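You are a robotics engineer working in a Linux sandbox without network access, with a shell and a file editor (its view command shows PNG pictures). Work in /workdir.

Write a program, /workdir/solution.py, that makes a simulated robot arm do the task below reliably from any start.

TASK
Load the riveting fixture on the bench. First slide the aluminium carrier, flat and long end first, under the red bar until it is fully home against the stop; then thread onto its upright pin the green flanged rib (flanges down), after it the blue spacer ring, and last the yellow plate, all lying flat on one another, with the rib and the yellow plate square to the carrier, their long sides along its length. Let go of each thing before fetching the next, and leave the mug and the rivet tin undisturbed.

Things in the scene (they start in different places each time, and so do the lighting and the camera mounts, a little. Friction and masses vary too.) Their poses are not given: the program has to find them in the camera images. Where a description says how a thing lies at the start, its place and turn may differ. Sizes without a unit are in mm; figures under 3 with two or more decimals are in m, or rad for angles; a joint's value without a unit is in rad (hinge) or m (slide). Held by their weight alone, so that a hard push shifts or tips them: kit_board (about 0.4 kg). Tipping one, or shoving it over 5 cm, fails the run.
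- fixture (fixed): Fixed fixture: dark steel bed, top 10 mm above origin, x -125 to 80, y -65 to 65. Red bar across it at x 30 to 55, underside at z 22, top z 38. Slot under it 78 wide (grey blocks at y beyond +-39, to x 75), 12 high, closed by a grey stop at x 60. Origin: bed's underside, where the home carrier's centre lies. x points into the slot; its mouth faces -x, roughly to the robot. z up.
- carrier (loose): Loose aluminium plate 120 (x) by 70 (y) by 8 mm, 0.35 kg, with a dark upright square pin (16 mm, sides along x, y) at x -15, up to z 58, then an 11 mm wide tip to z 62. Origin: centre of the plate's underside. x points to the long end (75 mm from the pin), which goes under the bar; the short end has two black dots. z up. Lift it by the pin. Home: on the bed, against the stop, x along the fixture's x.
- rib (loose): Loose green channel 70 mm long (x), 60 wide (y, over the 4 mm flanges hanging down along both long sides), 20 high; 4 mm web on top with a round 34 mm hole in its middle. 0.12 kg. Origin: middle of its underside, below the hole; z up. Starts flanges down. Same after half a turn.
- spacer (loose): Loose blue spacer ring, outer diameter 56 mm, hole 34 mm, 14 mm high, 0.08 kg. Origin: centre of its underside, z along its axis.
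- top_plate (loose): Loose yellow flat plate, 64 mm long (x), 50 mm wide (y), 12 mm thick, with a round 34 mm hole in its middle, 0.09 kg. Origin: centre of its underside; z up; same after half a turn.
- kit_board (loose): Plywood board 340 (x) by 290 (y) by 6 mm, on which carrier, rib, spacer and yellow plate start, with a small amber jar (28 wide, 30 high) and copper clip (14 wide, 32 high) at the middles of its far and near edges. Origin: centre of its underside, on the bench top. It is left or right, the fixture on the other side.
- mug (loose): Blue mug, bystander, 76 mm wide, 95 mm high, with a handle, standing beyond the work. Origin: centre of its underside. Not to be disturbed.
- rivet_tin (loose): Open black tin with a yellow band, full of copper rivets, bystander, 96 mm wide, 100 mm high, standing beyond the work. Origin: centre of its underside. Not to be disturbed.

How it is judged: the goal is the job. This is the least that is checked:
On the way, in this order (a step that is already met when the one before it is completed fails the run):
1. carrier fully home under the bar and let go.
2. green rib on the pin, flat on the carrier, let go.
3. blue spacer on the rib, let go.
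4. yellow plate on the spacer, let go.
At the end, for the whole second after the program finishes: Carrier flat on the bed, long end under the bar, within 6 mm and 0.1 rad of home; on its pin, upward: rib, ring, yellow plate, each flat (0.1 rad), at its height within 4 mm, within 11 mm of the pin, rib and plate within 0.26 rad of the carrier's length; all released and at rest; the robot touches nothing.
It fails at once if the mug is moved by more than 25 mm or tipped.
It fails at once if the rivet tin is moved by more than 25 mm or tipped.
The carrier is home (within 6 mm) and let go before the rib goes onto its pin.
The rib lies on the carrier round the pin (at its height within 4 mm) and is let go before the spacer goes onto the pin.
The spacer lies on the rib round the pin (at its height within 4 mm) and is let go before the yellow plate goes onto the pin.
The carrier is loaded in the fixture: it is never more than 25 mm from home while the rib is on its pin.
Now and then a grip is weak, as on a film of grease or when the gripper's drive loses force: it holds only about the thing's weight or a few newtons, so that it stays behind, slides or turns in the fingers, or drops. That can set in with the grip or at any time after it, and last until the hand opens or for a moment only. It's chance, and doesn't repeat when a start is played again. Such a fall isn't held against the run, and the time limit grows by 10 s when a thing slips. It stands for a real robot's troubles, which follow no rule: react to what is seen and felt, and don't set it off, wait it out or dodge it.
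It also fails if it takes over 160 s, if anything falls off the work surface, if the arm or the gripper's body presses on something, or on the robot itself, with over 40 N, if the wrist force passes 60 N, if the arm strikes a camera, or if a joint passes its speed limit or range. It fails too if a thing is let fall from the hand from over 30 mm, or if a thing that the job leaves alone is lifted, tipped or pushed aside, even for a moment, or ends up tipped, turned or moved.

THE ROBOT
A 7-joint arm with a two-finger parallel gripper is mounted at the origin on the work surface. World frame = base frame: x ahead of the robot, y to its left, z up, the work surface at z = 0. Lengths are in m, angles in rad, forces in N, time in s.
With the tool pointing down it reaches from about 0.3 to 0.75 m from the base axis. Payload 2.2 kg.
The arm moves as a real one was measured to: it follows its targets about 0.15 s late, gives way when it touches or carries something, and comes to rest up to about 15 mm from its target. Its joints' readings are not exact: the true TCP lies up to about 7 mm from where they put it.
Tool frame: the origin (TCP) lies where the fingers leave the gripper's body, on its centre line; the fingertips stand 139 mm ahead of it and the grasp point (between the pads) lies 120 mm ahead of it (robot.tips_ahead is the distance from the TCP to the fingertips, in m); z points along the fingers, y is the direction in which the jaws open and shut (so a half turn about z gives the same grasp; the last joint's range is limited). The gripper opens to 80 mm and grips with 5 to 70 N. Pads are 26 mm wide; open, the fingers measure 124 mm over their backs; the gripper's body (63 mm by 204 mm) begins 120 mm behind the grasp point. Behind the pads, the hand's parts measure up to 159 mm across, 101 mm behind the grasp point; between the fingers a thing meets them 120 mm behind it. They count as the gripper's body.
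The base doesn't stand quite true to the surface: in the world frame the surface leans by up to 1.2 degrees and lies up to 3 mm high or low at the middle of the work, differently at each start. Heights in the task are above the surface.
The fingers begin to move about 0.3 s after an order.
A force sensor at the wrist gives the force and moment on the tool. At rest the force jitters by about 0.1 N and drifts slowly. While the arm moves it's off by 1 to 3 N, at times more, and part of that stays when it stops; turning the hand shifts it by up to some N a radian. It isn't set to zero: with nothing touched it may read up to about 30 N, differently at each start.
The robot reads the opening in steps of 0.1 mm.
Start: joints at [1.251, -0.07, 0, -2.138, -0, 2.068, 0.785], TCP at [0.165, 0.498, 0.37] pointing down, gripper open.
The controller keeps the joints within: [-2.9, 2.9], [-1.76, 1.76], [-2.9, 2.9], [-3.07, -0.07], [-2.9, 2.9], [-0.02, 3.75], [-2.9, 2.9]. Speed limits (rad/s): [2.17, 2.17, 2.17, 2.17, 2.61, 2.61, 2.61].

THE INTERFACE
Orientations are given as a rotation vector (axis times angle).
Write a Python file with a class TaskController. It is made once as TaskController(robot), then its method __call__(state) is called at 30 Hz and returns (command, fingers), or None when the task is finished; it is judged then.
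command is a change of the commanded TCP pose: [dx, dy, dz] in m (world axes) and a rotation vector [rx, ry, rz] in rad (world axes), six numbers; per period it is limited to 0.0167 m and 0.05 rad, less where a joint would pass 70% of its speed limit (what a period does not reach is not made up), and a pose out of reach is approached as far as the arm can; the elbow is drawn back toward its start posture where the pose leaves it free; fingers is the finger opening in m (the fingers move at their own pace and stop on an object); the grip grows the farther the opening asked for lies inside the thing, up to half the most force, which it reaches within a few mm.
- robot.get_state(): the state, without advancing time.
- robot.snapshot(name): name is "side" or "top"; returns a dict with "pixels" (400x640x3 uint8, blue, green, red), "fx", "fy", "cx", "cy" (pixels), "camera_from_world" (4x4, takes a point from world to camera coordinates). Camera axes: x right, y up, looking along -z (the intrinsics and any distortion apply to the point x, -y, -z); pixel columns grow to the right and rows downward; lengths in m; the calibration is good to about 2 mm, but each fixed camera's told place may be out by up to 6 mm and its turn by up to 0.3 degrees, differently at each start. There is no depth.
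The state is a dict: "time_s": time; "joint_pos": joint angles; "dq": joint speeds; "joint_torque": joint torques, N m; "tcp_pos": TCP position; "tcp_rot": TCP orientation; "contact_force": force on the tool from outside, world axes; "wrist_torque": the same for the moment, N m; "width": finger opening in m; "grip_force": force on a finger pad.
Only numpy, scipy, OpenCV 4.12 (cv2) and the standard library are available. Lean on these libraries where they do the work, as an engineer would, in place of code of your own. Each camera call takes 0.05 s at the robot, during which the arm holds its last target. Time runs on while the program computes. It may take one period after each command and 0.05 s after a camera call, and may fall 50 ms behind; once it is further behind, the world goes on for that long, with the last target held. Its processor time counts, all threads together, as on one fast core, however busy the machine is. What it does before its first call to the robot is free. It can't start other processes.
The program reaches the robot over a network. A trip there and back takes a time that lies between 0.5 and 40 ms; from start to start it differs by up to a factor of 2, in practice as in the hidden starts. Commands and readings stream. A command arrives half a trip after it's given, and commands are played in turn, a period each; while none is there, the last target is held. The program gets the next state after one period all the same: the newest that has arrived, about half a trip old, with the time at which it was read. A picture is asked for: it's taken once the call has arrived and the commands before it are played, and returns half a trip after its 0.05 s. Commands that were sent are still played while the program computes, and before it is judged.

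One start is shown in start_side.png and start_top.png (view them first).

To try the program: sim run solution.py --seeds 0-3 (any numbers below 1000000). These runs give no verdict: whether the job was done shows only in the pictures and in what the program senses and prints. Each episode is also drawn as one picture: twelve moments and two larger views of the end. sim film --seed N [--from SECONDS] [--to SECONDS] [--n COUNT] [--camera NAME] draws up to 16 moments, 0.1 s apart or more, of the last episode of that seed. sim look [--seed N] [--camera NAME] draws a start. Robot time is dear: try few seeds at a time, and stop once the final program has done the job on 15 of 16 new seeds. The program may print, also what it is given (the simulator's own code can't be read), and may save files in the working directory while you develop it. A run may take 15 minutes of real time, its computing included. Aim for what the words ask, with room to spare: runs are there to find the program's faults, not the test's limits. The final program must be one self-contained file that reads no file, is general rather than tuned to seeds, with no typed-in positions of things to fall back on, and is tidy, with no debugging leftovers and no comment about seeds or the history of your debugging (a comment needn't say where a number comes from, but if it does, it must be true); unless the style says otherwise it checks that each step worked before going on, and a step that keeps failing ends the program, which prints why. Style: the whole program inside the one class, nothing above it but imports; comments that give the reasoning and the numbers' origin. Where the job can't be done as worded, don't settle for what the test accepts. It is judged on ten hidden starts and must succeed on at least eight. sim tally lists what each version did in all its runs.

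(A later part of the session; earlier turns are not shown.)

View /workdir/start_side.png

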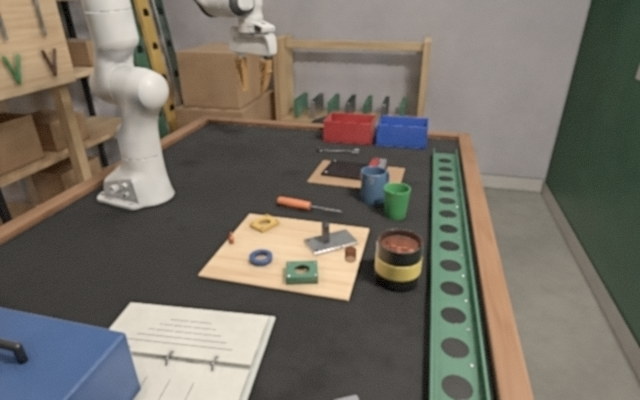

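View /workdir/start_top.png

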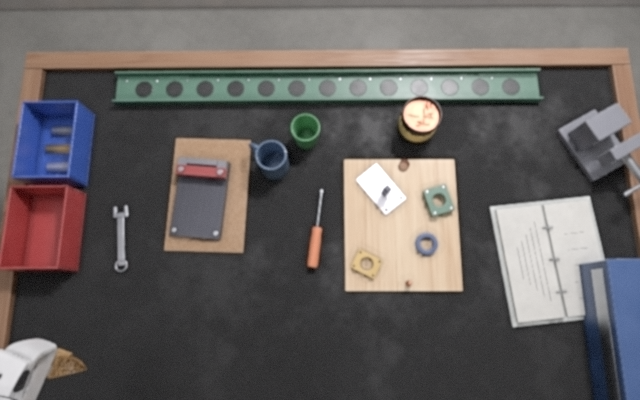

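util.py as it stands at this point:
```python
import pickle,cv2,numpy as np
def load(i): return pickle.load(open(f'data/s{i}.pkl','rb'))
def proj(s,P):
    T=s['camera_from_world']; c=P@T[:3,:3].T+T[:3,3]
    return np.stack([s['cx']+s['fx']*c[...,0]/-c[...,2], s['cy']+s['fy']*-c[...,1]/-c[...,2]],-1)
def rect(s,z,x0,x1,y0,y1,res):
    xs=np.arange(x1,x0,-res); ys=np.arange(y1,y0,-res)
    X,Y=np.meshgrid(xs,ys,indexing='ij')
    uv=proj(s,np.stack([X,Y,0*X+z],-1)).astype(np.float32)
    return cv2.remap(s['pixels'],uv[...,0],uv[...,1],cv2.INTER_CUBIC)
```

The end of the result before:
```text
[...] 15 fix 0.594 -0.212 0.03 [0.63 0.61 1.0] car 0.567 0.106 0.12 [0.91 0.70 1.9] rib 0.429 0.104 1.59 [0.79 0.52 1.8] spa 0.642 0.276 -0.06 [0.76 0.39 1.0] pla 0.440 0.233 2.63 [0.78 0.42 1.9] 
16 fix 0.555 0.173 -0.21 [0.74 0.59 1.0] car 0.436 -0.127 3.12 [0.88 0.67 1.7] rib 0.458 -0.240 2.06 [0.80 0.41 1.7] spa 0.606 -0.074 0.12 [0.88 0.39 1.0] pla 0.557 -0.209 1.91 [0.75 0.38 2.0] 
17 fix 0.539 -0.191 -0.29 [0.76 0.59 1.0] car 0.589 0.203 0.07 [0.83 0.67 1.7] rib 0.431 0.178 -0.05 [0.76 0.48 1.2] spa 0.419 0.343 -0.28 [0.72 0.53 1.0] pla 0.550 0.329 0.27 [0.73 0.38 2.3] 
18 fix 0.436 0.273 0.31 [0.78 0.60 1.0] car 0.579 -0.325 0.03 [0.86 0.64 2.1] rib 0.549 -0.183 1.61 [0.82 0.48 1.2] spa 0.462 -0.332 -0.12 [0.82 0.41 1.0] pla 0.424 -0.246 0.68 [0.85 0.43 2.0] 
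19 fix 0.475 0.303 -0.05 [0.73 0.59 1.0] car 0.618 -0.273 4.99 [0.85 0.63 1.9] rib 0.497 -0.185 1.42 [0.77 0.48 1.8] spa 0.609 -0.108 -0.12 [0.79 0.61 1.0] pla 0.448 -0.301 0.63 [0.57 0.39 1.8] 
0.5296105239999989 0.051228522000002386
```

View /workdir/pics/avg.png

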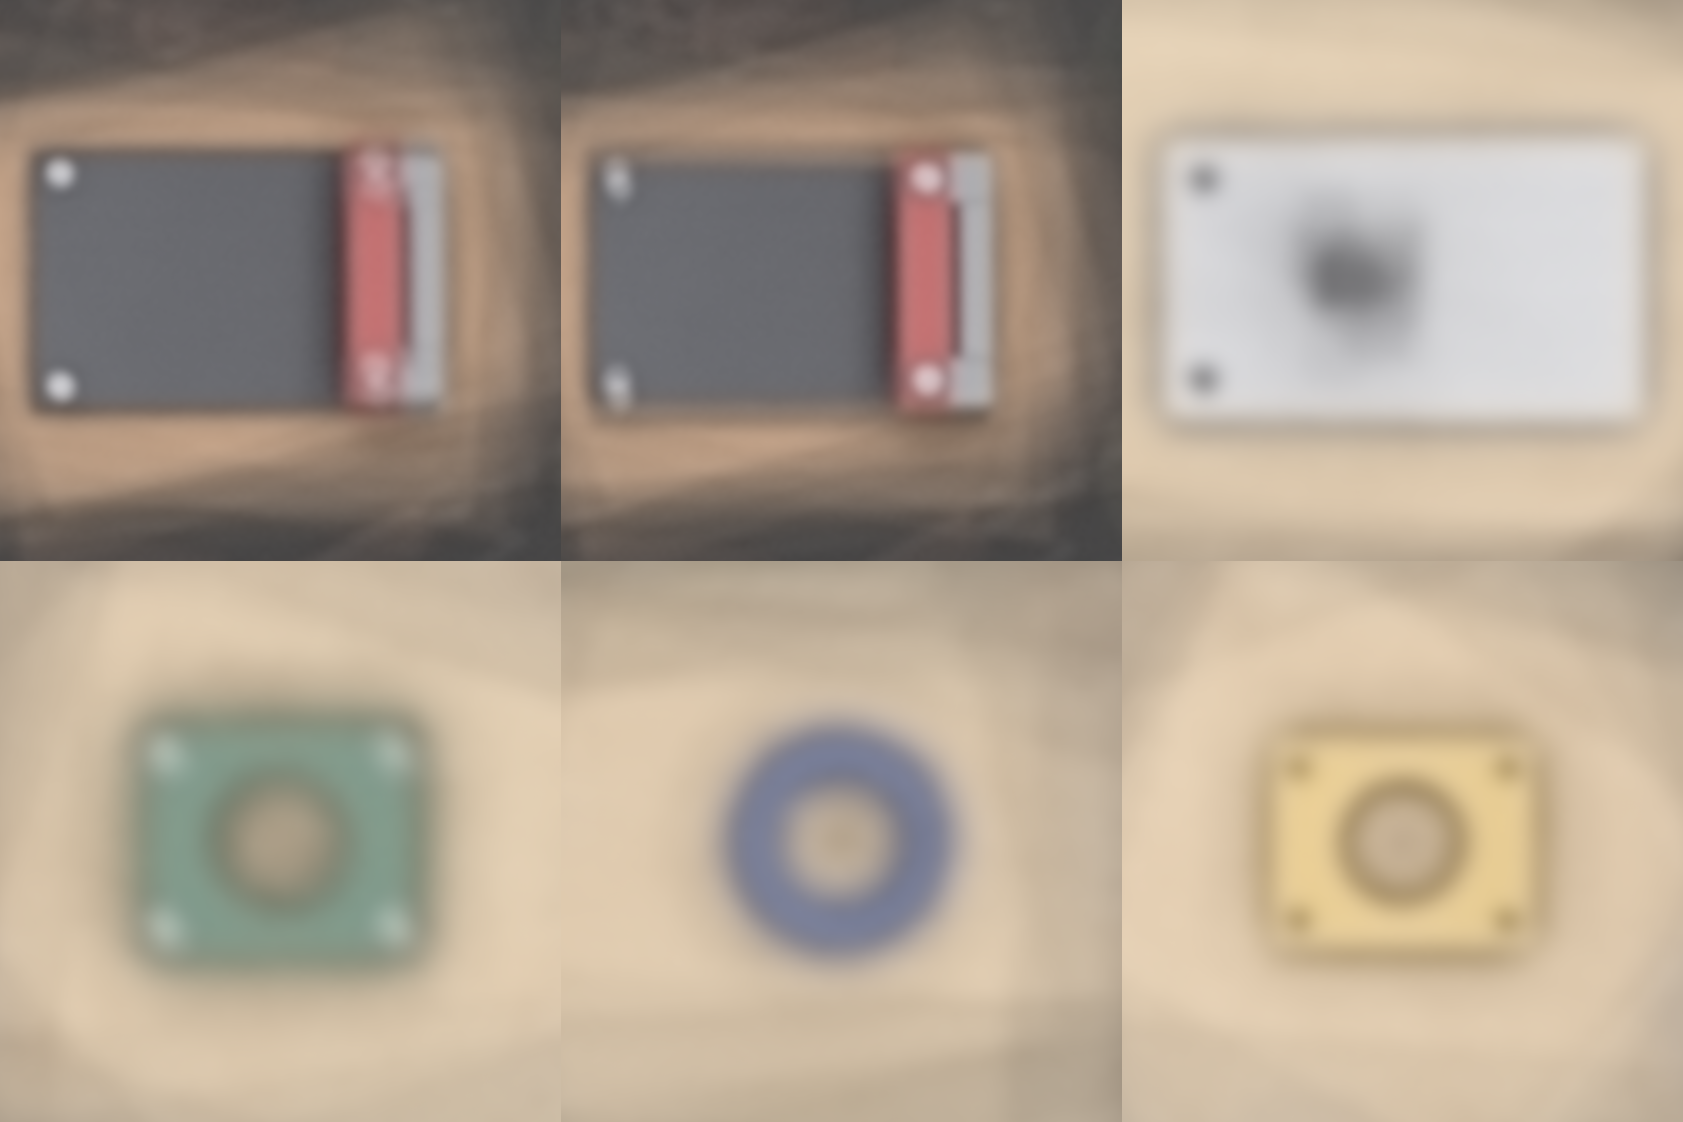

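```bash
cd /workdir; cat > ident.py <<'E'
import numpy as np, pickle
from scipy.spatial.transform import Rotation as Rot
class TaskController:
    def __init__(s, robot):
        s.r=robot; s.g=None; s.log=[]; s.f=.08; s.shots=[]
    def __call__(s, st):
        s.st=st
        if s.g is None:
            s.p=st['tcp_pos'].copy(); s.R=Rot.from_rotvec(st['tcp_rot']); s.g=s.run()
        s.log.append((st,s.p.copy(),s.R.as_rotvec(),s.f))
        try: return next(s.g),s.f
        except StopIteration:
            pickle.dump((s.log,s.shots),open('ident.pkl','wb')); return None
    def hold(s,T):
        for _ in range(int(T*30)): yield np.zeros(6)
    def move(s,p,yaw,T,lin=False):
        R=Rot.from_euler('z',yaw)*Rot.from_euler('x',np.pi)
        dp=np.array(p)-s.p; dr=(R*s.R.inv()).as_rotvec(); n=max(int(T*30),1)
        u=np.linspace(0,1,n+1); u=u if lin else u*u*(3-2*u)
        for d in np.diff(u):
            s.p=s.p+dp*d; s.R=Rot.from_rotvec(dr*d)*s.R
            yield np.r_[dp*d,dr*d]
    def run(s):
        yield from s.move([.5,0,.33],0,2.2); yield from s.hold(1)
        yield from s.move([.55,-.4,.33],-1.2,1.8); yield from s.hold(1)
        s.shots.append((s.st,s.r.snapshot('side'),s.r.snapshot('top')))
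        s.f=0; yield from s.hold(1.5)
        s.shots.append((s.st,s.r.snapshot('side'),s.r.snapshot('top')))
        s.f=.08
        yield from s.move([.33,0,.3],0,1.6); yield from s.hold(.7)
        s.shots.append((s.st,s.r.snapshot('side'),s.r.snapshot('top')))
        yield from s.move([.40,0,.2],0,1); yield from s.hold(.7)
        for d in([.015,0,0],[-.015,0,0],[0,.015,0],[0,-.015,0]):
            yield from s.move(s.p+d,0,1,True); yield from s.hold(.4)
        yield from s.move([.40,0,.165],0,.5); yield from s.hold(.5)
        f0=s.st['contact_force'][2]
        while s.st['contact_force'][2]-f0<15 and s.p[2]>.09:
            yield from s.move(s.p-[0,0,.0007],0,0)
        yield from s.hold(.5)
        yield from s.move(s.p+[0,0,.03],0,1.5,True); yield from s.hold(.5)
E
sim run ident.py --seeds 4; cat > pid.py <<'E'
import pickle,numpy as np,cv2
from scipy.spatial.transform import Rotation as Rot
L,S=pickle.load(open('ident.pkl','rb'))
np.set_printoptions(precision=1,suppress=True,linewidth=200)
for st,p,r,f in L[::4]:
    e=(Rot.from_rotvec(st['tcp_rot'])*Rot.from_rotvec(r).inv()).as_rotvec()
    print('%.2f'%st['time_s'],p*1e3,(st['tcp_pos']-p)*1e3,e*1e3,st['contact_force']-L[0][0]['contact_force'],(st['wrist_torque']-L[0][0]['wrist_torque'])*10,'%.1f %.1f'%(f*1e3,st['width']*1e3))
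from util import *
T=[]
for st,sd,tp in S[:2]:
    R=Rot.from_rotvec(st['tcp_rot']).as_matrix()
    u,v=np.meshgrid(np.arange(-.12,.12,.0004),np.arange(-.04,.16,.0004))
    uv=proj(sd,st['tcp_pos']+u[...,None]*R[:,1]+v[...,None]*R[:,2]).astype(np.float32)
    T.append(cv2.remap(sd['pixels'],uv[...,0],uv[...,1],cv2.INTER_CUBIC))
cv2.imwrite('pics/fing.png',np.vstack([np.hstack(T)[:,:1200],np.hstack([S[0][1]['pixels'],S[2][2]['pixels']])[:,:1200]]))
E
python3 pid.py
```

View /workdir/pics/fing.png

```text
seed 4: ran (24.05 s)
  peaks (forces smoothed over 0.04 s; joint_speed as a share of its limit): {'wrist_N': 20.09, 'joint_speed': 0.62}
seed 4 drawn, picture: /workdir/pics/film_23_4.png
1 run
0.00 [165.2 498.7 369.1] [0. 0. 0.] [0. 0. 0.] [0. 0. 0.] [0. 0. 0.] 80.0 80.4
0.12 [168.7 493.4 368.7] [-3.5  5.3  0.4] [-0.   0.  13.2] [ 0.1 -0.1 -0. ] [-0.1  0.  -0.1] 80.0 80.4
0.25 [178.7 478.5 367.5] [-13.   20.    1.5] [-0.3  0.2 49.6] [-0.9  0.2  0.7] [0.6 1.  0. ] 80.0 80.4
0.38 [194.3 455.3 365.7] [-20.9  37.7   0.5] [-5.9  3.4 90.6] [-2.1  1.5 -0.4] [1.7 1.1 0.1] 80.0 80.2
0.52 [214.6 425.  363.3] [-23.9  50.7  -0.9] [-14.8  10.5 123.5] [-0.1  1.8 -0.4] [ 1.6  0.3 -0. ] 80.0 80.0
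0.65 [238.8 389.1 360.5] [-26.3  58.8   0.1] [-19.7  18.7 152.9] [-0.1  0.6  0.2] [1.5 0.  0. ] 80.0 80.0
0.78 [265.8 348.8 357.3] [-29.2  63.2   2.1] [-23.3  23.9 174.9] [0.4 1.3 0.3] [ 1.2 -0.1 -0. ] 80.0 80.0
0.92 [294.8 305.6 354. ] [-32.   64.8   3.4] [-26.2  29.  189.5] [ 1.2  1.9 -0.9] [ 1.1 -0.2 -0. ] 80.0 80.0
1.05 [325.  260.7 350.4] [-33.9  64.5   4.2] [-25.9  33.4 198.1] [0.5 2.4 1. ] [ 1.  -0.4 -0. ] 80.0 80.0
1.18 [355.3 215.4 346.9] [-35.1  62.8   4.6] [-20.3  34.  201.4] [-0.5  1.7  0.3] [ 0.9 -0.6 -0. ] 80.0 80.0
1.32 [385.  171.2 343.4] [-36.   59.7   5. ] [-12.7  31.6 199.4] [ 0.8  1.1 -1.1] [ 0.5 -0.6 -0.1] 80.0 80.0
1.45 [413.2 129.3 340.1] [-36.6  55.2   5.7] [ -4.6  26.4 190.4] [ 2.3  0.8 -1.1] [ 0.4 -0.8 -0. ] 80.0 80.0
1.58 [438.9  91.1 337.1] [-39.   49.    6.1] [  6.9  16.3 175.1] [ 0.4 -0.6 -0.5] [-0.1 -0.4  0. ] 80.0 80.0
1.72 [461.2  57.8 334.5] [-39.7  42.    6. ] [ 14.2   5.8 153.8] [-0.6 -0.7 -0.4] [-0.2  0.2  0. ] 80.0 80.0
1.85 [479.3  30.9 332.4] [-35.6  33.7   6.5] [  7.6  -2.8 131.7] [ 1.3  1.3 -0. ] [-0.  -0.1  0.1] 80.0 80.0
1.98 [492.2  11.6 330.9] [-28.7  23.9   5.5] [ -4.1  -4.8 105. ] [1.2 0.5 0.8] [-0.1 -0.4  0.1] 80.0 80.0
2.12 [499.1   1.3 330.1] [-19.6  13.1   3.5] [-9.5 -1.5 68.6] [-0.4  0.2  0.9] [-0.1 -0.5  0.1] 80.0 80.0
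2.25 [500.   0. 330.] [-9.3  1.1  1.1] [-12.4   2.3  30. ] [ 0.4 -0.2 -0.1] [-0.  -0.7  0.1] 80.0 80.0
2.38 [500.   0. 330.] [-3.8 -3.6 -0.7] [-13.2   5.   11.9] [ 0.8  0.  -0.1] [ 0.  -0.6  0.2] 80.0 80.0
2.52 [500.   0. 330.] [-3.  -1.7 -1. ] [-12.8   5.4  11.8] [ 0.   1.1 -0. ] [1.3 0.2 0.2] 80.0 80.0
2.65 [500.   0. 330.] [-3.  -0.8 -0.5] [-12.8   4.5  11.5] [0.  1.1 0.2] [ 1.1 -0.   0.3] 80.0 80.0
2.78 [500.   0. 330.] [-3.  -1.4 -0.1] [-13.    3.8   8.8] [-0.1  0.9  0.1] [ 0.9 -0.1  0.2] 80.0 80.0
2.92 [500.   0. 330.] [-3.  -1.5  0.3] [-13.    3.1   6.9] [0.3 1.2 0.1] [ 0.9 -0.   0.2] 80.0 80.0
3.05 [500.   0. 330.] [-3.  -1.3  0.6] [-13.2   2.6   5.7] [ 0.   0.9 -0.1] [ 1.  -0.1  0.2] 80.0 80.0
3.18 [500.   0. 330.] [-3.  -1.3  0.6] [-13.5   2.6   4.4] [0.2 1.  0.3] [ 1.  -0.   0.2] 80.0 80.0
3.32 [500.8  -6.3 330. ] [-3.8  5.   0.6] [-13.9   3.   21.7] [0.3 0.9 0.2] [ 1.1 -0.   0.2] 80.0 80.0
3.45 [503.  -23.7 330. ] [-6.  20.3  0.4] [-14.1   3.8  68.6] [1.3 1.6 0.3] [ 2.3 -0.2  0.4] 80.0 80.0
3.58 [506.3 -50.5 330. ] [-9.  34.3  0.2] [-13.8   4.8 122.3] [0.8 2.8 0.5] [2.4 0.  0.4] 80.0 80.0
3.72 [510.6 -84.5 330. ] [-11.4  44.    0.8] [-13.    3.5 172.2] [1.2 2.  1.3] [ 2.1 -0.   0.5] 80.0 80.0
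3.85 [ 515.5 -124.   330. ] [-13.5  50.9   1.5] [-12.6   1.1 208.2] [-0.4  1.4  0.7] [ 1.8 -0.1  0.5] 80.0 80.0
3.98 [ 520.9 -166.8  330. ] [-15.4  55.8   2. ] [-13.3  -2.3 231. ] [-0.2  0.2 -0.4] [ 1.7 -0.1  0.5] 80.0 80.0
4.12 [ 526.4 -211.1  330. ] [-16.8  58.6   2.4] [-15.5  -7.5 243.3] [ 0.7  1.3 -1.8] [ 1.7 -0.   0.6] 80.0 80.0
4.25 [ 531.9 -254.9  330. ] [-17.4  58.7   2.7] [-20.2 -15.1 245.6] [ 0.   0.6 -2.2] [1.5 0.1 0.7] 80.0 80.0
4.38 [ 537.  -296.3  330. ] [-17.1  56.    2.5] [-28.  -24.1 238. ] [ 0.5  0.9 -0.3] [ 1.3 -0.2  0.7] 80.0 80.0
4.52 [ 541.7 -333.3  330. ] [-16.7  51.    2.1] [-32.7 -25.5 220.7] [ 0.6  1.9 -0.5] [1.2 0.2 0.7] 80.0 80.0
4.65 [ 545.5 -363.9  330. ] [-15.7  43.5   1.8] [-34.3 -23.3 193.7] [ 2.2  0.4 -0.3] [ 1.  -0.   0.7] 80.0 80.0
4.78 [ 548.3 -386.3  330. ] [-13.9  32.7   1.3] [-34.8 -19.6 156.6] [ 0.8 -0.8  2. ] [ 0.8 -0.3  0.8] 80.0 80.0
4.92 [ 549.8 -398.4  330. ] [-11.4  18.4   0.4] [-35.2 -14.5 109.5] [0.9 1.1 0.4] [ 0.5 -0.3  0.9] 80.0 80.0
5.05 [ 550. -400.  330.] [-7.5  3.3 -1. ] [-34.2  -9.6  58.3] [ 1.1  1.  -0.6] [ 0.4 -0.6  0.9] 80.0 80.0
5.18 [ 550. -400.  330.] [-3.7 -2.5 -2.4] [-30.3  -6.5  32.9] [ 1.   0.5 -0.3] [ 0.7 -0.7  1. ] 80.0 80.0
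5.32 [ 550. -400.  330.] [-1.1 -1.4 -2.6] [-23.   -8.8  25.4] [1.  1.1 0.4] [ 1.6 -0.6  1.1] 80.0 80.0
5.45 [ 550. -400.  330.] [ 0.1 -0.8 -2.5] [-17.2 -12.8  22.1] [ 0.7  1.2 -0.2] [ 1.4 -0.6  1.1] 80.0 80.0
5.58 [ 550. -400.  330.] [ 0.4 -1.2 -2.9] [-11.9 -16.5  19.9] [1.  1.3 0.2] [ 1.1 -0.5  1.1] 80.0 80.0
5.72 [ 550. -400.  330.] [ 0.6 -1.5 -3.4] [ -9.8 -17.4  19.1] [0.8 1.  0.2] [ 1.1 -0.4  1.1] 80.0 80.0
5.85 [ 550. -400.  330.] [ 1.1 -1.6 -3.7] [ -9.3 -17.2  18.9] [ 0.6  1.1 -0. ] [ 1.  -0.4  1.1] 80.0 80.0
5.98 [ 550. -400.  330.] [ 1.4 -1.8 -3.9] [ -9.3 -16.7  18.8] [0.8 1.  0. ] [ 1.1 -0.4  1.1] 80.0 80.0
6.31 [ 550. -400.  330.] [ 1.7 -2.4 -4.2] [ -8.6 -16.8  18.5] [ 0.8  0.9 -0.1] [ 1.  -0.4  1.1] 0.0 80.0
6.44 [ 550. -400.  330.] [ 2.  -2.2 -4.3] [ -9.  -16.3  18.8] [ 0.8  0.9 -0. ] [ 1.  -0.4  1.1] 0.0 80.0
6.58 [ 550. -400.  330.] [ 2.2 -2.2 -4.5] [ -9.  -15.8  18.8] [ 0.8  1.1 -0. ] [ 1.1 -0.4  1.1] 0.0 77.2
6.71 [ 550. -400.  330.] [ 2.3 -2.5 -4.7] [ -8.7 -15.6  18.7] [0.7 0.8 0.2] [ 1.  -0.4  1.1] 0.0 65.1
6.84 [ 550. -400.  330.] [ 2.4 -2.7 -4.9] [ -8.5 -15.5  18.7] [1.  1.  0.1] [ 0.9 -0.4  1.1] 0.0 51.8
6.97 [ 550. -400.  330.] [ 2.6 -2.8 -5. ] [ -8.4 -15.4  18.7] [1.1 0.7 0.2] [ 0.9 -0.5  1.1] 0.0 38.5
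7.11 [ 550. -400.  330.] [ 2.7 -2.8 -5.1] [ -8.2 -15.3  18.7] [0.9 0.7 0.1] [ 1.  -0.5  1.1] 0.0 25.2
7.24 [ 550. -400.  330.] [ 2.7 -2.9 -5.1] [ -8.  -15.3  18.7] [1.  0.8 0.2] [ 1.  -0.5  1.1] 0.0 11.8
7.38 [ 550. -400.  330.] [ 2.7 -2.8 -5. ] [ -7.8 -15.3  18.7] [1.  0.9 0.1] [ 1.  -0.5  1.1] 0.0 1.2
7.51 [ 550. -400.  330.] [ 2.7 -2.8 -5. ] [ -7.6 -15.3  18.7] [1.1 0.9 0. ] [ 0.9 -0.5  1.1] 0.0 0.5
7.64 [ 550. -400.  330.] [ 2.7 -2.8 -5. ] [ -7.3 -15.3  18.7] [0.9 1.  0.1] [ 0.9 -0.5  1.1] 0.0 0.5
7.96 [ 547.5 -395.5  329.7] [ 5.1 -7.3 -4.6] [ -6.6 -15.5   5.1] [0.9 1.1 0. ] [ 1.  -0.5  1.1] 80.0 0.5
8.09 [ 537.3 -377.   328.3] [ 15.6 -25.3  -3.1] [ -6.5 -15.1 -48.3] [ 0.8  0.1 -0.5] [ 0.3 -0.4  1.1] 80.0 0.5
8.22 [ 520.6 -346.6  326. ] [ 31.2 -47.6  -1.9] [  -2.3   -6.7 -125. ] [ 2.1 -0.6  0.5] [-1.1 -1.7  0.9] 80.0 1.2
8.36 [ 499.  -307.2  323. ] [ 43.5 -63.6  -2. ] [  13.9   17.5 -192. ] [ 1.1  1.1 -0.2] [-0.7 -1.7  1. ] 80.0 12.1
8.49 [ 473.9 -261.6  319.6] [ 51.7 -74.    0.3] [  27.1   36.  -235.6] [-0.2  0.9 -0.2] [-1.1 -1.7  1. ] 80.0 25.3
8.62 [ 446.9 -212.5  315.9] [ 56.4 -77.6   2.3] [  32.4   45.8 -260.8] [ 0.2 -1.  -0.5] [-0.8 -1.7  1.1] 80.0 38.6
8.76 [ 419.5 -162.7  312.2] [ 57.  -75.3   2.7] [  33.6   53.2 -269.7] [ 1.5  2.1 -0.8] [-0.1 -1.7  0.8] 80.0 51.9
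8.89 [ 393.2 -115.   308.6] [ 53.7 -69.9   2.4] [  27.5   59.  -262.8] [1.4 2.2 0.3] [ 0.4 -1.4  0.8] 80.0 65.3
9.03 [369.7 -72.1 305.4] [ 47.4 -62.1   1.9] [  12.1   63.  -240.1] [ 0.3  1.4 -0.2] [ 0.9 -1.2  0.7] 80.0 77.6
9.16 [350.3 -36.9 302.8] [ 39.  -51.    1.4] [  -1.9   62.5 -204.8] [0.1 1.2 1. ] [ 1.3 -1.   0.5] 80.0 79.8
9.29 [336.7 -12.1 300.9] [ 28.5 -36.7   1. ] [  -9.2   56.2 -158. ] [1.2 1.7 0.1] [ 1.9 -0.6  0.5] 80.0 80.0
9.43 [330.3  -0.5 300. ] [ 16.2 -19.6   0.4] [-13.6  44.8 -98.6] [-0.1  2.7 -0. ] [ 2.3 -0.2  0.4] 80.0 80.0
9.56 [330.   0. 300.] [ 4.3 -3.7  0.2] [-15.7  33.3 -40.4] [-0.1  1.5  0.6] [2.6 0.1 0.5] 80.0 80.0
9.69 [330.   0. 300.] [-0.4 -0.2  1.1] [-17.9  25.3 -18.4] [0.2 0.4 0.3] [ 0.7 -0.1  0.4] 80.0 80.0
9.82 [330.   0. 300.] [-0.6 -0.4  1.5] [-17.9  23.  -13.1] [ 0.6  0.5 -0.1] [ 1.  -0.7  0.4] 80.0 80.0
9.96 [330.   0. 300.] [-0.5 -0.8  1.5] [-17.   22.5 -12.8] [0.4 0.5 0. ] [ 1.  -0.6  0.3] 80.0 80.0
10.09 [330.   0. 300.] [-0.5 -1.2  1.6] [-16.   22.4 -13.8] [ 0.3  0.6 -0.1] [ 1.  -0.5  0.3] 80.0 80.0
10.41 [330.9   0.  298.7] [-1.4 -1.4  2.9] [-13.2  22.  -14.5] [ 0.   0.8 -0.1] [ 1.  -0.4  0.3] 80.0 80.0
10.54 [337.3   0.  289.6] [-7.7 -1.3 12. ] [-12.9  21.2 -14.2] [-0.1  0.7  0.2] [ 0.9 -0.2  0.2] 80.0 80.0
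10.68 [348.1   0.  274.1] [-16.9  -1.2  24.8] [-12.9  12.5 -13.4] [-0.5  0.7  1.2] [1.  0.2 0.3] 80.0 80.0
10.81 [361.5   0.  255. ] [-24.6  -1.1  33.6] [-11.6   1.4 -11.4] [0.  0.2 0.2] [0.9 0.6 0.2] 80.0 80.0
10.94 [375.4   0.  235.2] [-28.7  -1.1  35.8] [ -7.6  -5.9 -10. ] [0.7 1.1 0.8] [0.9 0.2 0.4] 80.0 80.0
11.07 [387.7   0.  217.5] [-29.7  -1.   32.3] [-1.9 -7.9 -8.8] [-0.5  1.9  0.5] [0.8 0.6 0.3] 80.0 80.0
11.21 [396.6   0.  204.9] [-24.7  -0.3  25.9] [ 2.  -5.6 -2.8] [-0.3  0.5  0. ] [0.7 0.1 0.4] 80.0 80.0
11.34 [400.  -0. 200.] [-15.3   0.1  14. ] [5.4 0.6 3.8] [-0.4  0.9 -0.7] [ 0.8 -0.4  0.3] 80.0 80.0
11.47 [400.  -0. 200.] [-6.6 -0.5  2. ] [8.2 8.9 6.8] [ 1.4  1.3 -1.1] [ 0.6 -0.8  0.3] 80.0 80.0
11.61 [400.  -0. 200.] [-2.9 -1.1 -2.1] [ 9.5 14.6  7. ] [ 0.3  0.7 -0.6] [ 0.5 -0.4  0.3] 80.0 80.0
11.74 [400.  -0. 200.] [-2.  -1.1 -1.6] [ 9.4 13.   8. ] [0.5 1.  0. ] [ 0.6 -0.5  0.3] 80.0 80.0
11.88 [400.  -0. 200.] [-1.9 -0.8 -1.5] [ 9.5 12.9  9.3] [ 0.2  0.7 -0. ] [ 0.6 -0.3  0.3] 80.0 80.0
12.01 [400.  -0. 200.] [-1.9 -0.8 -1.5] [ 9.6 12.8  9.9] [ 0.5  0.7 -0. ] [ 0.5 -0.3  0.3] 80.0 80.0
12.14 [401.5  -0.  200. ] [-3.4 -0.9 -1.5] [ 9.6 12.8 10.4] [ 0.5  0.7 -0. ] [ 0.6 -0.3  0.4] 80.0 80.0
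12.28 [403.5  -0.  200. ] [-5.2 -0.9 -1.3] [ 9.5 12.3 11.2] [ 0.5  1.  -0.2] [ 0.6 -0.1  0.3] 80.0 80.0
12.41 [405.5  -0.  200. ] [-5.9 -1.  -0.3] [ 9.3  9.5 12.1] [0.3 0.8 0.1] [ 0.6 -0.2  0.2] 80.0 80.0
12.54 [407.5  -0.  200. ] [-6.4 -1.   0.9] [ 9.1  6.2 13. ] [ 0.4  0.6 -0.1] [ 0.6 -0.1  0.3] 80.0 80.0
12.68 [409.5  -0.  200. ] [-7.  -1.   1.8] [ 8.9  3.6 13.8] [0.4 1.2 0.2] [ 0.6 -0.   0.3] 80.0 80.0
12.81 [411.5  -0.  200. ] [-7.2 -1.   2. ] [ 9.   2.6 14.4] [0.3 0.6 0.2] [0.5 0.1 0.3] 80.0 80.0
12.94 [413.5  -0.  200. ] [-7.2 -1.   1.9] [ 9.1  2.2 14.6] [-0.2  0.5 -0.1] [0.5 0.1 0.3] 80.0 80.0
13.07 [415.  -0. 200.] [-6.6 -1.   1.7] [ 9.3  1.9 14.7] [0.1 0.9 0. ] [0.6 0.  0.3] 80.0 80.0
13.21 [415.  -0. 200.] [-4.5 -1.   1.6] [ 9.4  1.5 14.7] [0.5 1.2 0.2] [ 0.6 -0.1  0.3] 80.0 80.0
13.34 [415.  -0. 200.] [-3.6 -1.   1.2] [ 9.7  2.1 14.6] [-0.   1.1  0.5] [ 0.6 -0.1  0.3] 80.0 80.0
13.47 [414.5  -0.  200. ] [-3.1 -1.   1. ] [ 9.7  2.7 14.6] [0.3 1.  0.3] [ 0.6 -0.1  0.4] 80.0 80.0
13.61 [412.5  -0.  200. ] [-1.1 -1.   1. ] [ 9.7  2.7 14.7] [0.2 1.  0.2] [ 0.6 -0.   0.3] 80.0 80.0
13.74 [410.5  -0.  200. ] [ 0.9 -1.   1. ] [ 9.9  2.7 14.6] [0.3 1.  0.3] [ 0.6 -0.   0.2] 80.0 80.0
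13.88 [408.5  -0.  200. ] [ 2.9 -1.   1. ] [10.1  2.7 14.6] [0.3 1.  0.2] [ 0.6 -0.   0.3] 80.0 80.0
14.01 [406.5  -0.  200. ] [ 4.4 -1.   0.5] [10.3  3.9 14.5] [0.3 1.2 0.6] [ 0.5 -0.2  0.3] 80.0 80.0
14.14 [404.5  -0.  200. ] [ 4.9 -1.  -0.6] [10.5  7.1 14.5] [0.5 1.1 0.2] [ 0.4 -0.1  0.3] 80.0 80.0
14.28 [402.5  -0.  200. ] [ 5.5 -1.  -1.7] [10.7 10.2 14.5] [ 0.2  0.8 -0.2] [ 0.5 -0.2  0.3] 80.0 80.0
14.41 [400.5  -0.  200. ] [ 6.2 -1.  -2.8] [10.9 13.1 14.4] [0.5 0.7 0.1] [ 0.5 -0.3  0.3] 80.0 80.0
14.54 [400.  -0. 200.] [ 5.1 -1.  -3.5] [11.  15.2 14.4] [0.1 0.8 0.3] [ 0.5 -0.3  0.3] 80.0 80.0
14.68 [400.  -0. 200.] [ 3.7 -1.  -3.4] [10.9 15.6 14.4] [0.1 1.1 0.1] [ 0.5 -0.1  0.3] 80.0 80.0
14.81 [400.  -0. 200.] [ 3.4 -1.  -2.8] [10.7 14.3 14.5] [0.2 0.6 0.3] [ 0.5 -0.3  0.3] 80.0 80.0
14.94 [400.    1.5 200. ] [ 3.3 -2.5 -2.6] [10.7 13.9 14.5] [0.2 0.7 0.1] [ 0.6 -0.3  0.3] 80.0 80.0
15.07 [400.    3.5 200. ] [ 3.3 -4.  -2.6] [10.7 14.  14.4] [ 0.1  0.4 -0.1] [ 0.2 -0.3  0.3] 80.0 80.0
15.21 [400.    5.5 200. ] [ 3.3 -4.  -2.6] [10.6 14.1 14.6] [0.6 0.6 0. ] [ 0.4 -0.3  0.3] 80.0 80.0
15.34 [400.    7.5 200. ] [ 3.3 -3.8 -2.7] [10.6 14.2 14.9] [0.6 0.5 0. ] [ 0.5 -0.3  0.3] 80.0 80.0
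15.47 [400.    9.5 200. ] [ 3.3 -3.9 -2.6] [10.5 14.2 14.8] [0.1 0.9 0.1] [ 0.5 -0.3  0.4] 80.0 80.0
15.61 [400.   11.5 200. ] [ 3.2 -4.1 -2.6] [10.4 14.2 14.8] [0.2 0.8 0.1] [ 0.5 -0.3  0.3] 80.0 80.0
15.74 [400.   13.5 200. ] [ 3.2 -4.2 -2.6] [10.3 14.3 14.8] [ 0.1  0.5 -0.1] [ 0.5 -0.2  0.3] 80.0 80.0
15.88 [400.  15. 200.] [ 3.2 -3.7 -2.6] [10.3 14.3 14.8] [0.3 0.5 0.4] [ 0.4 -0.2  0.4] 80.0 80.0
16.01 [400.  15. 200.] [ 3.1 -1.9 -2.6] [10.2 14.4 14.8] [ 0.1  0.6 -0.1] [ 0.6 -0.2  0.3] 80.0 80.0
16.14 [400.  15. 200.] [ 3.1 -1.1 -2.6] [10.2 14.4 14.7] [-0.   0.7 -0. ] [ 0.6 -0.3  0.3] 80.0 80.0
16.27 [400.   14.5 200. ] [ 3.1 -0.6 -2.6] [10.2 14.4 14.6] [ 0.1  0.8 -0.1] [ 0.6 -0.3  0.4] 80.0 80.0
16.41 [400.   12.5 200. ] [ 3.1  1.4 -2.6] [10.2 14.4 14.5] [-0.   0.8  0. ] [ 0.5 -0.2  0.3] 80.0 80.0
16.54 [400.   10.5 200. ] [ 3.1  2.6 -2.6] [10.  14.4 13.2] [0.2 0.6 0. ] [ 0.7 -0.2  0.3] 80.0 80.0
16.68 [400.    8.5 200. ] [ 3.2  2.6 -2.6] [ 9.5 14.3  9.8] [0.3 0.4 0.1] [ 0.5 -0.2  0.3] 80.0 80.0
16.81 [400.    6.5 200. ] [ 3.2  2.6 -2.6] [ 9.1 14.3  6.5] [0.1 0.8 0.3] [ 0.5 -0.3  0.3] 80.0 80.0
16.94 [400.    4.5 200. ] [ 3.3  2.9 -2.6] [ 8.7 14.3  3.6] [0.  0.9 0.3] [ 0.5 -0.1  0.3] 80.0 80.0
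17.07 [400.    2.5 200. ] [ 3.3  3.2 -2.6] [ 8.3 14.3  0.7] [0.2 0.9 0.2] [ 0.6 -0.2  0.3] 80.0 80.0
17.21 [400.    0.5 200. ] [ 3.3  3.4 -2.6] [ 7.9 14.3 -2.2] [0.1 0.8 0.4] [ 0.5 -0.2  0.3] 80.0 80.0
17.34 [400.   0. 200.] [ 3.3  2.2 -2.6] [ 7.5 14.2 -5.1] [0.2 1.  0.3] [ 0.5 -0.2  0.3] 80.0 80.0
17.48 [400.   0. 200.] [ 3.3  1.  -2.6] [ 7.3 14.2 -7.3] [0.5 0.6 0. ] [ 0.4 -0.3  0.3] 80.0 80.0
17.61 [400.   0. 200.] [ 3.3  0.9 -2.6] [ 7.3 14.3 -7.4] [0.5 0.9 0.2] [ 0.6 -0.4  0.3] 80.0 80.0
17.74 [400.    0.  196.4] [3.3 0.9 1. ] [ 7.2 14.2 -7.4] [0.5 0.9 0. ] [ 0.7 -0.4  0.3] 80.0 80.0
17.88 [400.    0.  184.2] [ 2.8  0.9 12.7] [ 7.2 15.4 -7.4] [0.5 0.9 0.2] [ 0.7 -0.9  0.3] 80.0 80.0
18.01 [400.    0.  171.1] [-0.3  0.9 21.9] [ 7.1 17.5 -7.5] [0.6 0.7 1.1] [ 0.6 -0.3  0.3] 80.0 80.0
18.14 [400.  -0. 165.] [-3.2  0.8 17.2] [ 6.8 15.6 -7.6] [0.1 0.9 0.6] [ 0.6 -0.   0.3] 80.0 80.0
18.27 [400.  -0. 165.] [-3.6  0.7  4.7] [ 6.6 16.8 -7.5] [ 0.2  0.9 -1.3] [ 0.6 -0.5  0.3] 80.0 80.0
18.41 [400.  -0. 165.] [-3.6  0.7 -1.5] [ 6.5 17.6 -7.6] [-0.   0.4 -0.2] [ 0.5 -0.3  0.3] 80.0 80.0
18.54 [400.  -0. 165.] [-2.9  0.7 -1.3] [ 6.5 15.7 -7.6] [0.3 0.8 0.1] [ 0.7 -0.5  0.3] 80.0 80.0
18.68 [400.   -0.  164.3] [-2.3  0.7 -0.3] [ 6.5 14.5 -7.6] [0.1 0.6 0.1] [ 0.6 -0.3  0.3] 80.0 80.0
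18.81 [400.   -0.  161.5] [-2.3  0.7  2.5] [ 6.5 14.5 -7.6] [0.1 0.5 0. ] [ 0.6 -0.2  0.3] 80.0 80.0
18.94 [400.   -0.  158.7] [-2.3  0.7  5.3] [ 6.5 14.6 -7.6] [0.1 0.5 0.3] [ 0.6 -0.2  0.3] 80.0 80.0
19.07 [400.   -0.  155.9] [-2.3  0.7  7. ] [ 6.5 14.6 -7.6] [0.2 0.7 0.3] [ 0.6 -0.3  0.3] 80.0 80.0
19.21 [400.   -0.  153.1] [-2.4  0.7  6.9] [ 6.5 15.1 -7.7] [-0.1  0.6  0.2] [ 0.7 -0.2  0.3] 80.0 80.0
19.34 [400.   -0.  150.3] [-2.2  0.7  6.9] [ 6.4 14.1 -7.5] [-0.4  0.9  4. ] [-0.5  2.  -0. ] 80.0 80.0
19.48 [400.   -0.  147.5] [-2.   0.7  9.1] [ 6.3 13.1 -7.3] [-1.4  0.9  6. ] [-1.1  4.6 -0.3] 80.0 80.0
19.61 [400.   -0.  144.7] [-2.3  0.7 11.1] [ 6.3 14.  -7.4] [-5.4  1.3  3.5] [ 2.  19.  -2.1] 80.0 80.0
19.74 [400.   -0.  141.9] [-4.5  0.7  8.1] [ 6.2 18.5 -7.5] [-1.9  0.6  0.8] [ 0.8  4.7 -0.4] 80.0 80.0
19.88 [400.   -0.  139.1] [-4.5  0.6  8.7] [ 6.2 18.4 -7.5] [-5.2  1.5 12.3] [-2.  16.8 -1.9] 80.0 80.0
20.01 [400.   -0.  136.3] [-4.5  0.6 11.5] [ 6.2 18.4 -7.5] [-5.2  1.5 12.3] [-2.  16.8 -1.9] 80.0 80.0
20.14 [400.   -0.  133.5] [-4.5  0.6 14.2] [ 6.2 18.6 -7.5] [-5.1  1.7 14.1] [-2.6 16.5 -1.8] 80.0 80.0
20.27 [400.   -0.  132.1] [-4.5  0.6 15.4] [ 6.2 18.5 -7.6] [-6.2  1.7 17.6] [-3.5 19.8 -2.2] 80.0 80.0
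20.41 [400.   -0.  132.1] [-4.5  0.6 15.2] [ 6.2 18.5 -7.5] [-6.7  1.8 19. ] [-3.9 21.6 -2.4] 80.0 80.0
20.54 [400.   -0.  132.1] [-4.5  0.6 15.2] [ 6.2 18.5 -7.5] [-6.7  1.7 19. ] [-3.8 21.6 -2.4] 80.0 80.0
20.68 [400.   -0.  132.1] [-4.5  0.6 15.2] [ 6.2 18.5 -7.5] [-6.7  1.8 19.1] [-3.8 21.6 -2.4] 80.0 80.0
20.81 [400.   -0.  134.1] [-4.5  0.6 13.2] [ 6.2 18.5 -7.6] [-6.7  1.9 19. ] [-3.8 21.6 -2.5] 80.0 80.0
20.94 [400.   -0.  136.8] [-4.5  0.6 10.5] [ 6.2 18.5 -7.6] [-6.7  1.8 19. ] [-3.8 21.6 -2.4] 80.0 80.0
21.07 [400.   -0.  139.4] [-4.5  0.6  7.8] [ 6.2 18.5 -7.6] [-6.6  1.9 18.8] [-3.7 21.5 -2.5] 80.0 80.0
21.21 [400.   -0.  142.1] [-4.5  0.6  5.3] [ 6.2 18.1 -7.6] [-7.   1.7 16.6] [-2.8 22.6 -2.6] 80.0 80.0
21.34 [400.   -0.  144.8] [-4.4  0.6  2.8] [ 6.2 17.8 -7.6] [-7.4  1.8 14.4] [-2.  23.7 -2.7] 80.0 80.0
21.48 [400.   -0.  147.4] [-4.3  0.6  0.2] [ 6.2 17.5 -7.6] [-7.7  1.8 12.4] [-1.  24.8 -2.8] 80.0 80.0
21.61 [400.   -0.  150.1] [-4.3  0.6 -2.3] [ 6.2 17.2 -7.5] [-8.2  1.9 10.2] [-0.2 25.8 -3. ] 80.0 80.0
21.74 [400.   -0.  152.8] [-4.3  0.6 -4.7] [ 6.2 16.6 -7.6] [-7.9  2.   7.8] [ 0.7 24.8 -2.9] 80.0 80.0
21.88 [400.   -0.  155.4] [-4.3  0.6 -7.1] [ 6.2 16.1 -7.6] [-7.4  1.8  5.1] [ 1.5 23.  -2.7] 80.0 80.0
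22.01 [400.   -0.  158.1] [-4.3  0.6 -9.3] [ 6.2 16.1 -7.6] [-6.3  1.9  2.2] [ 2.2 19.9 -2.2] 80.0 80.0
22.14 [400.   -0.  160.8] [ -4.3   0.6 -11.4] [ 6.2 16.  -7.6] [-5.5  1.6 -0.5] [ 2.8 17.3 -2. ] 80.0 80.0
22.27 [400.   -0.  162.1] [ -4.2   0.6 -12. ] [ 6.2 15.8 -7.6] [-4.9  1.5 -2.3] [ 3.  15.7 -1.7] 80.0 80.0
22.41 [400.   -0.  162.1] [ -4.1   0.5 -10.5] [ 6.2 15.4 -7.7] [-4.7  1.6 -2. ] [ 3.  15.5 -1.7] 80.0 80.0
22.54 [400.   -0.  162.1] [-4.   0.5 -9.3] [ 6.2 15.  -7.8] [-4.8  1.5 -2. ] [ 2.8 15.4 -1.7] 80.0 80.0
22.68 [400.   -0.  162.1] [-4.   0.5 -9.1] [ 6.2 14.9 -7.8] [-4.7  1.3 -2.1] [ 2.8 15.1 -1.6] 80.0 80.0
```

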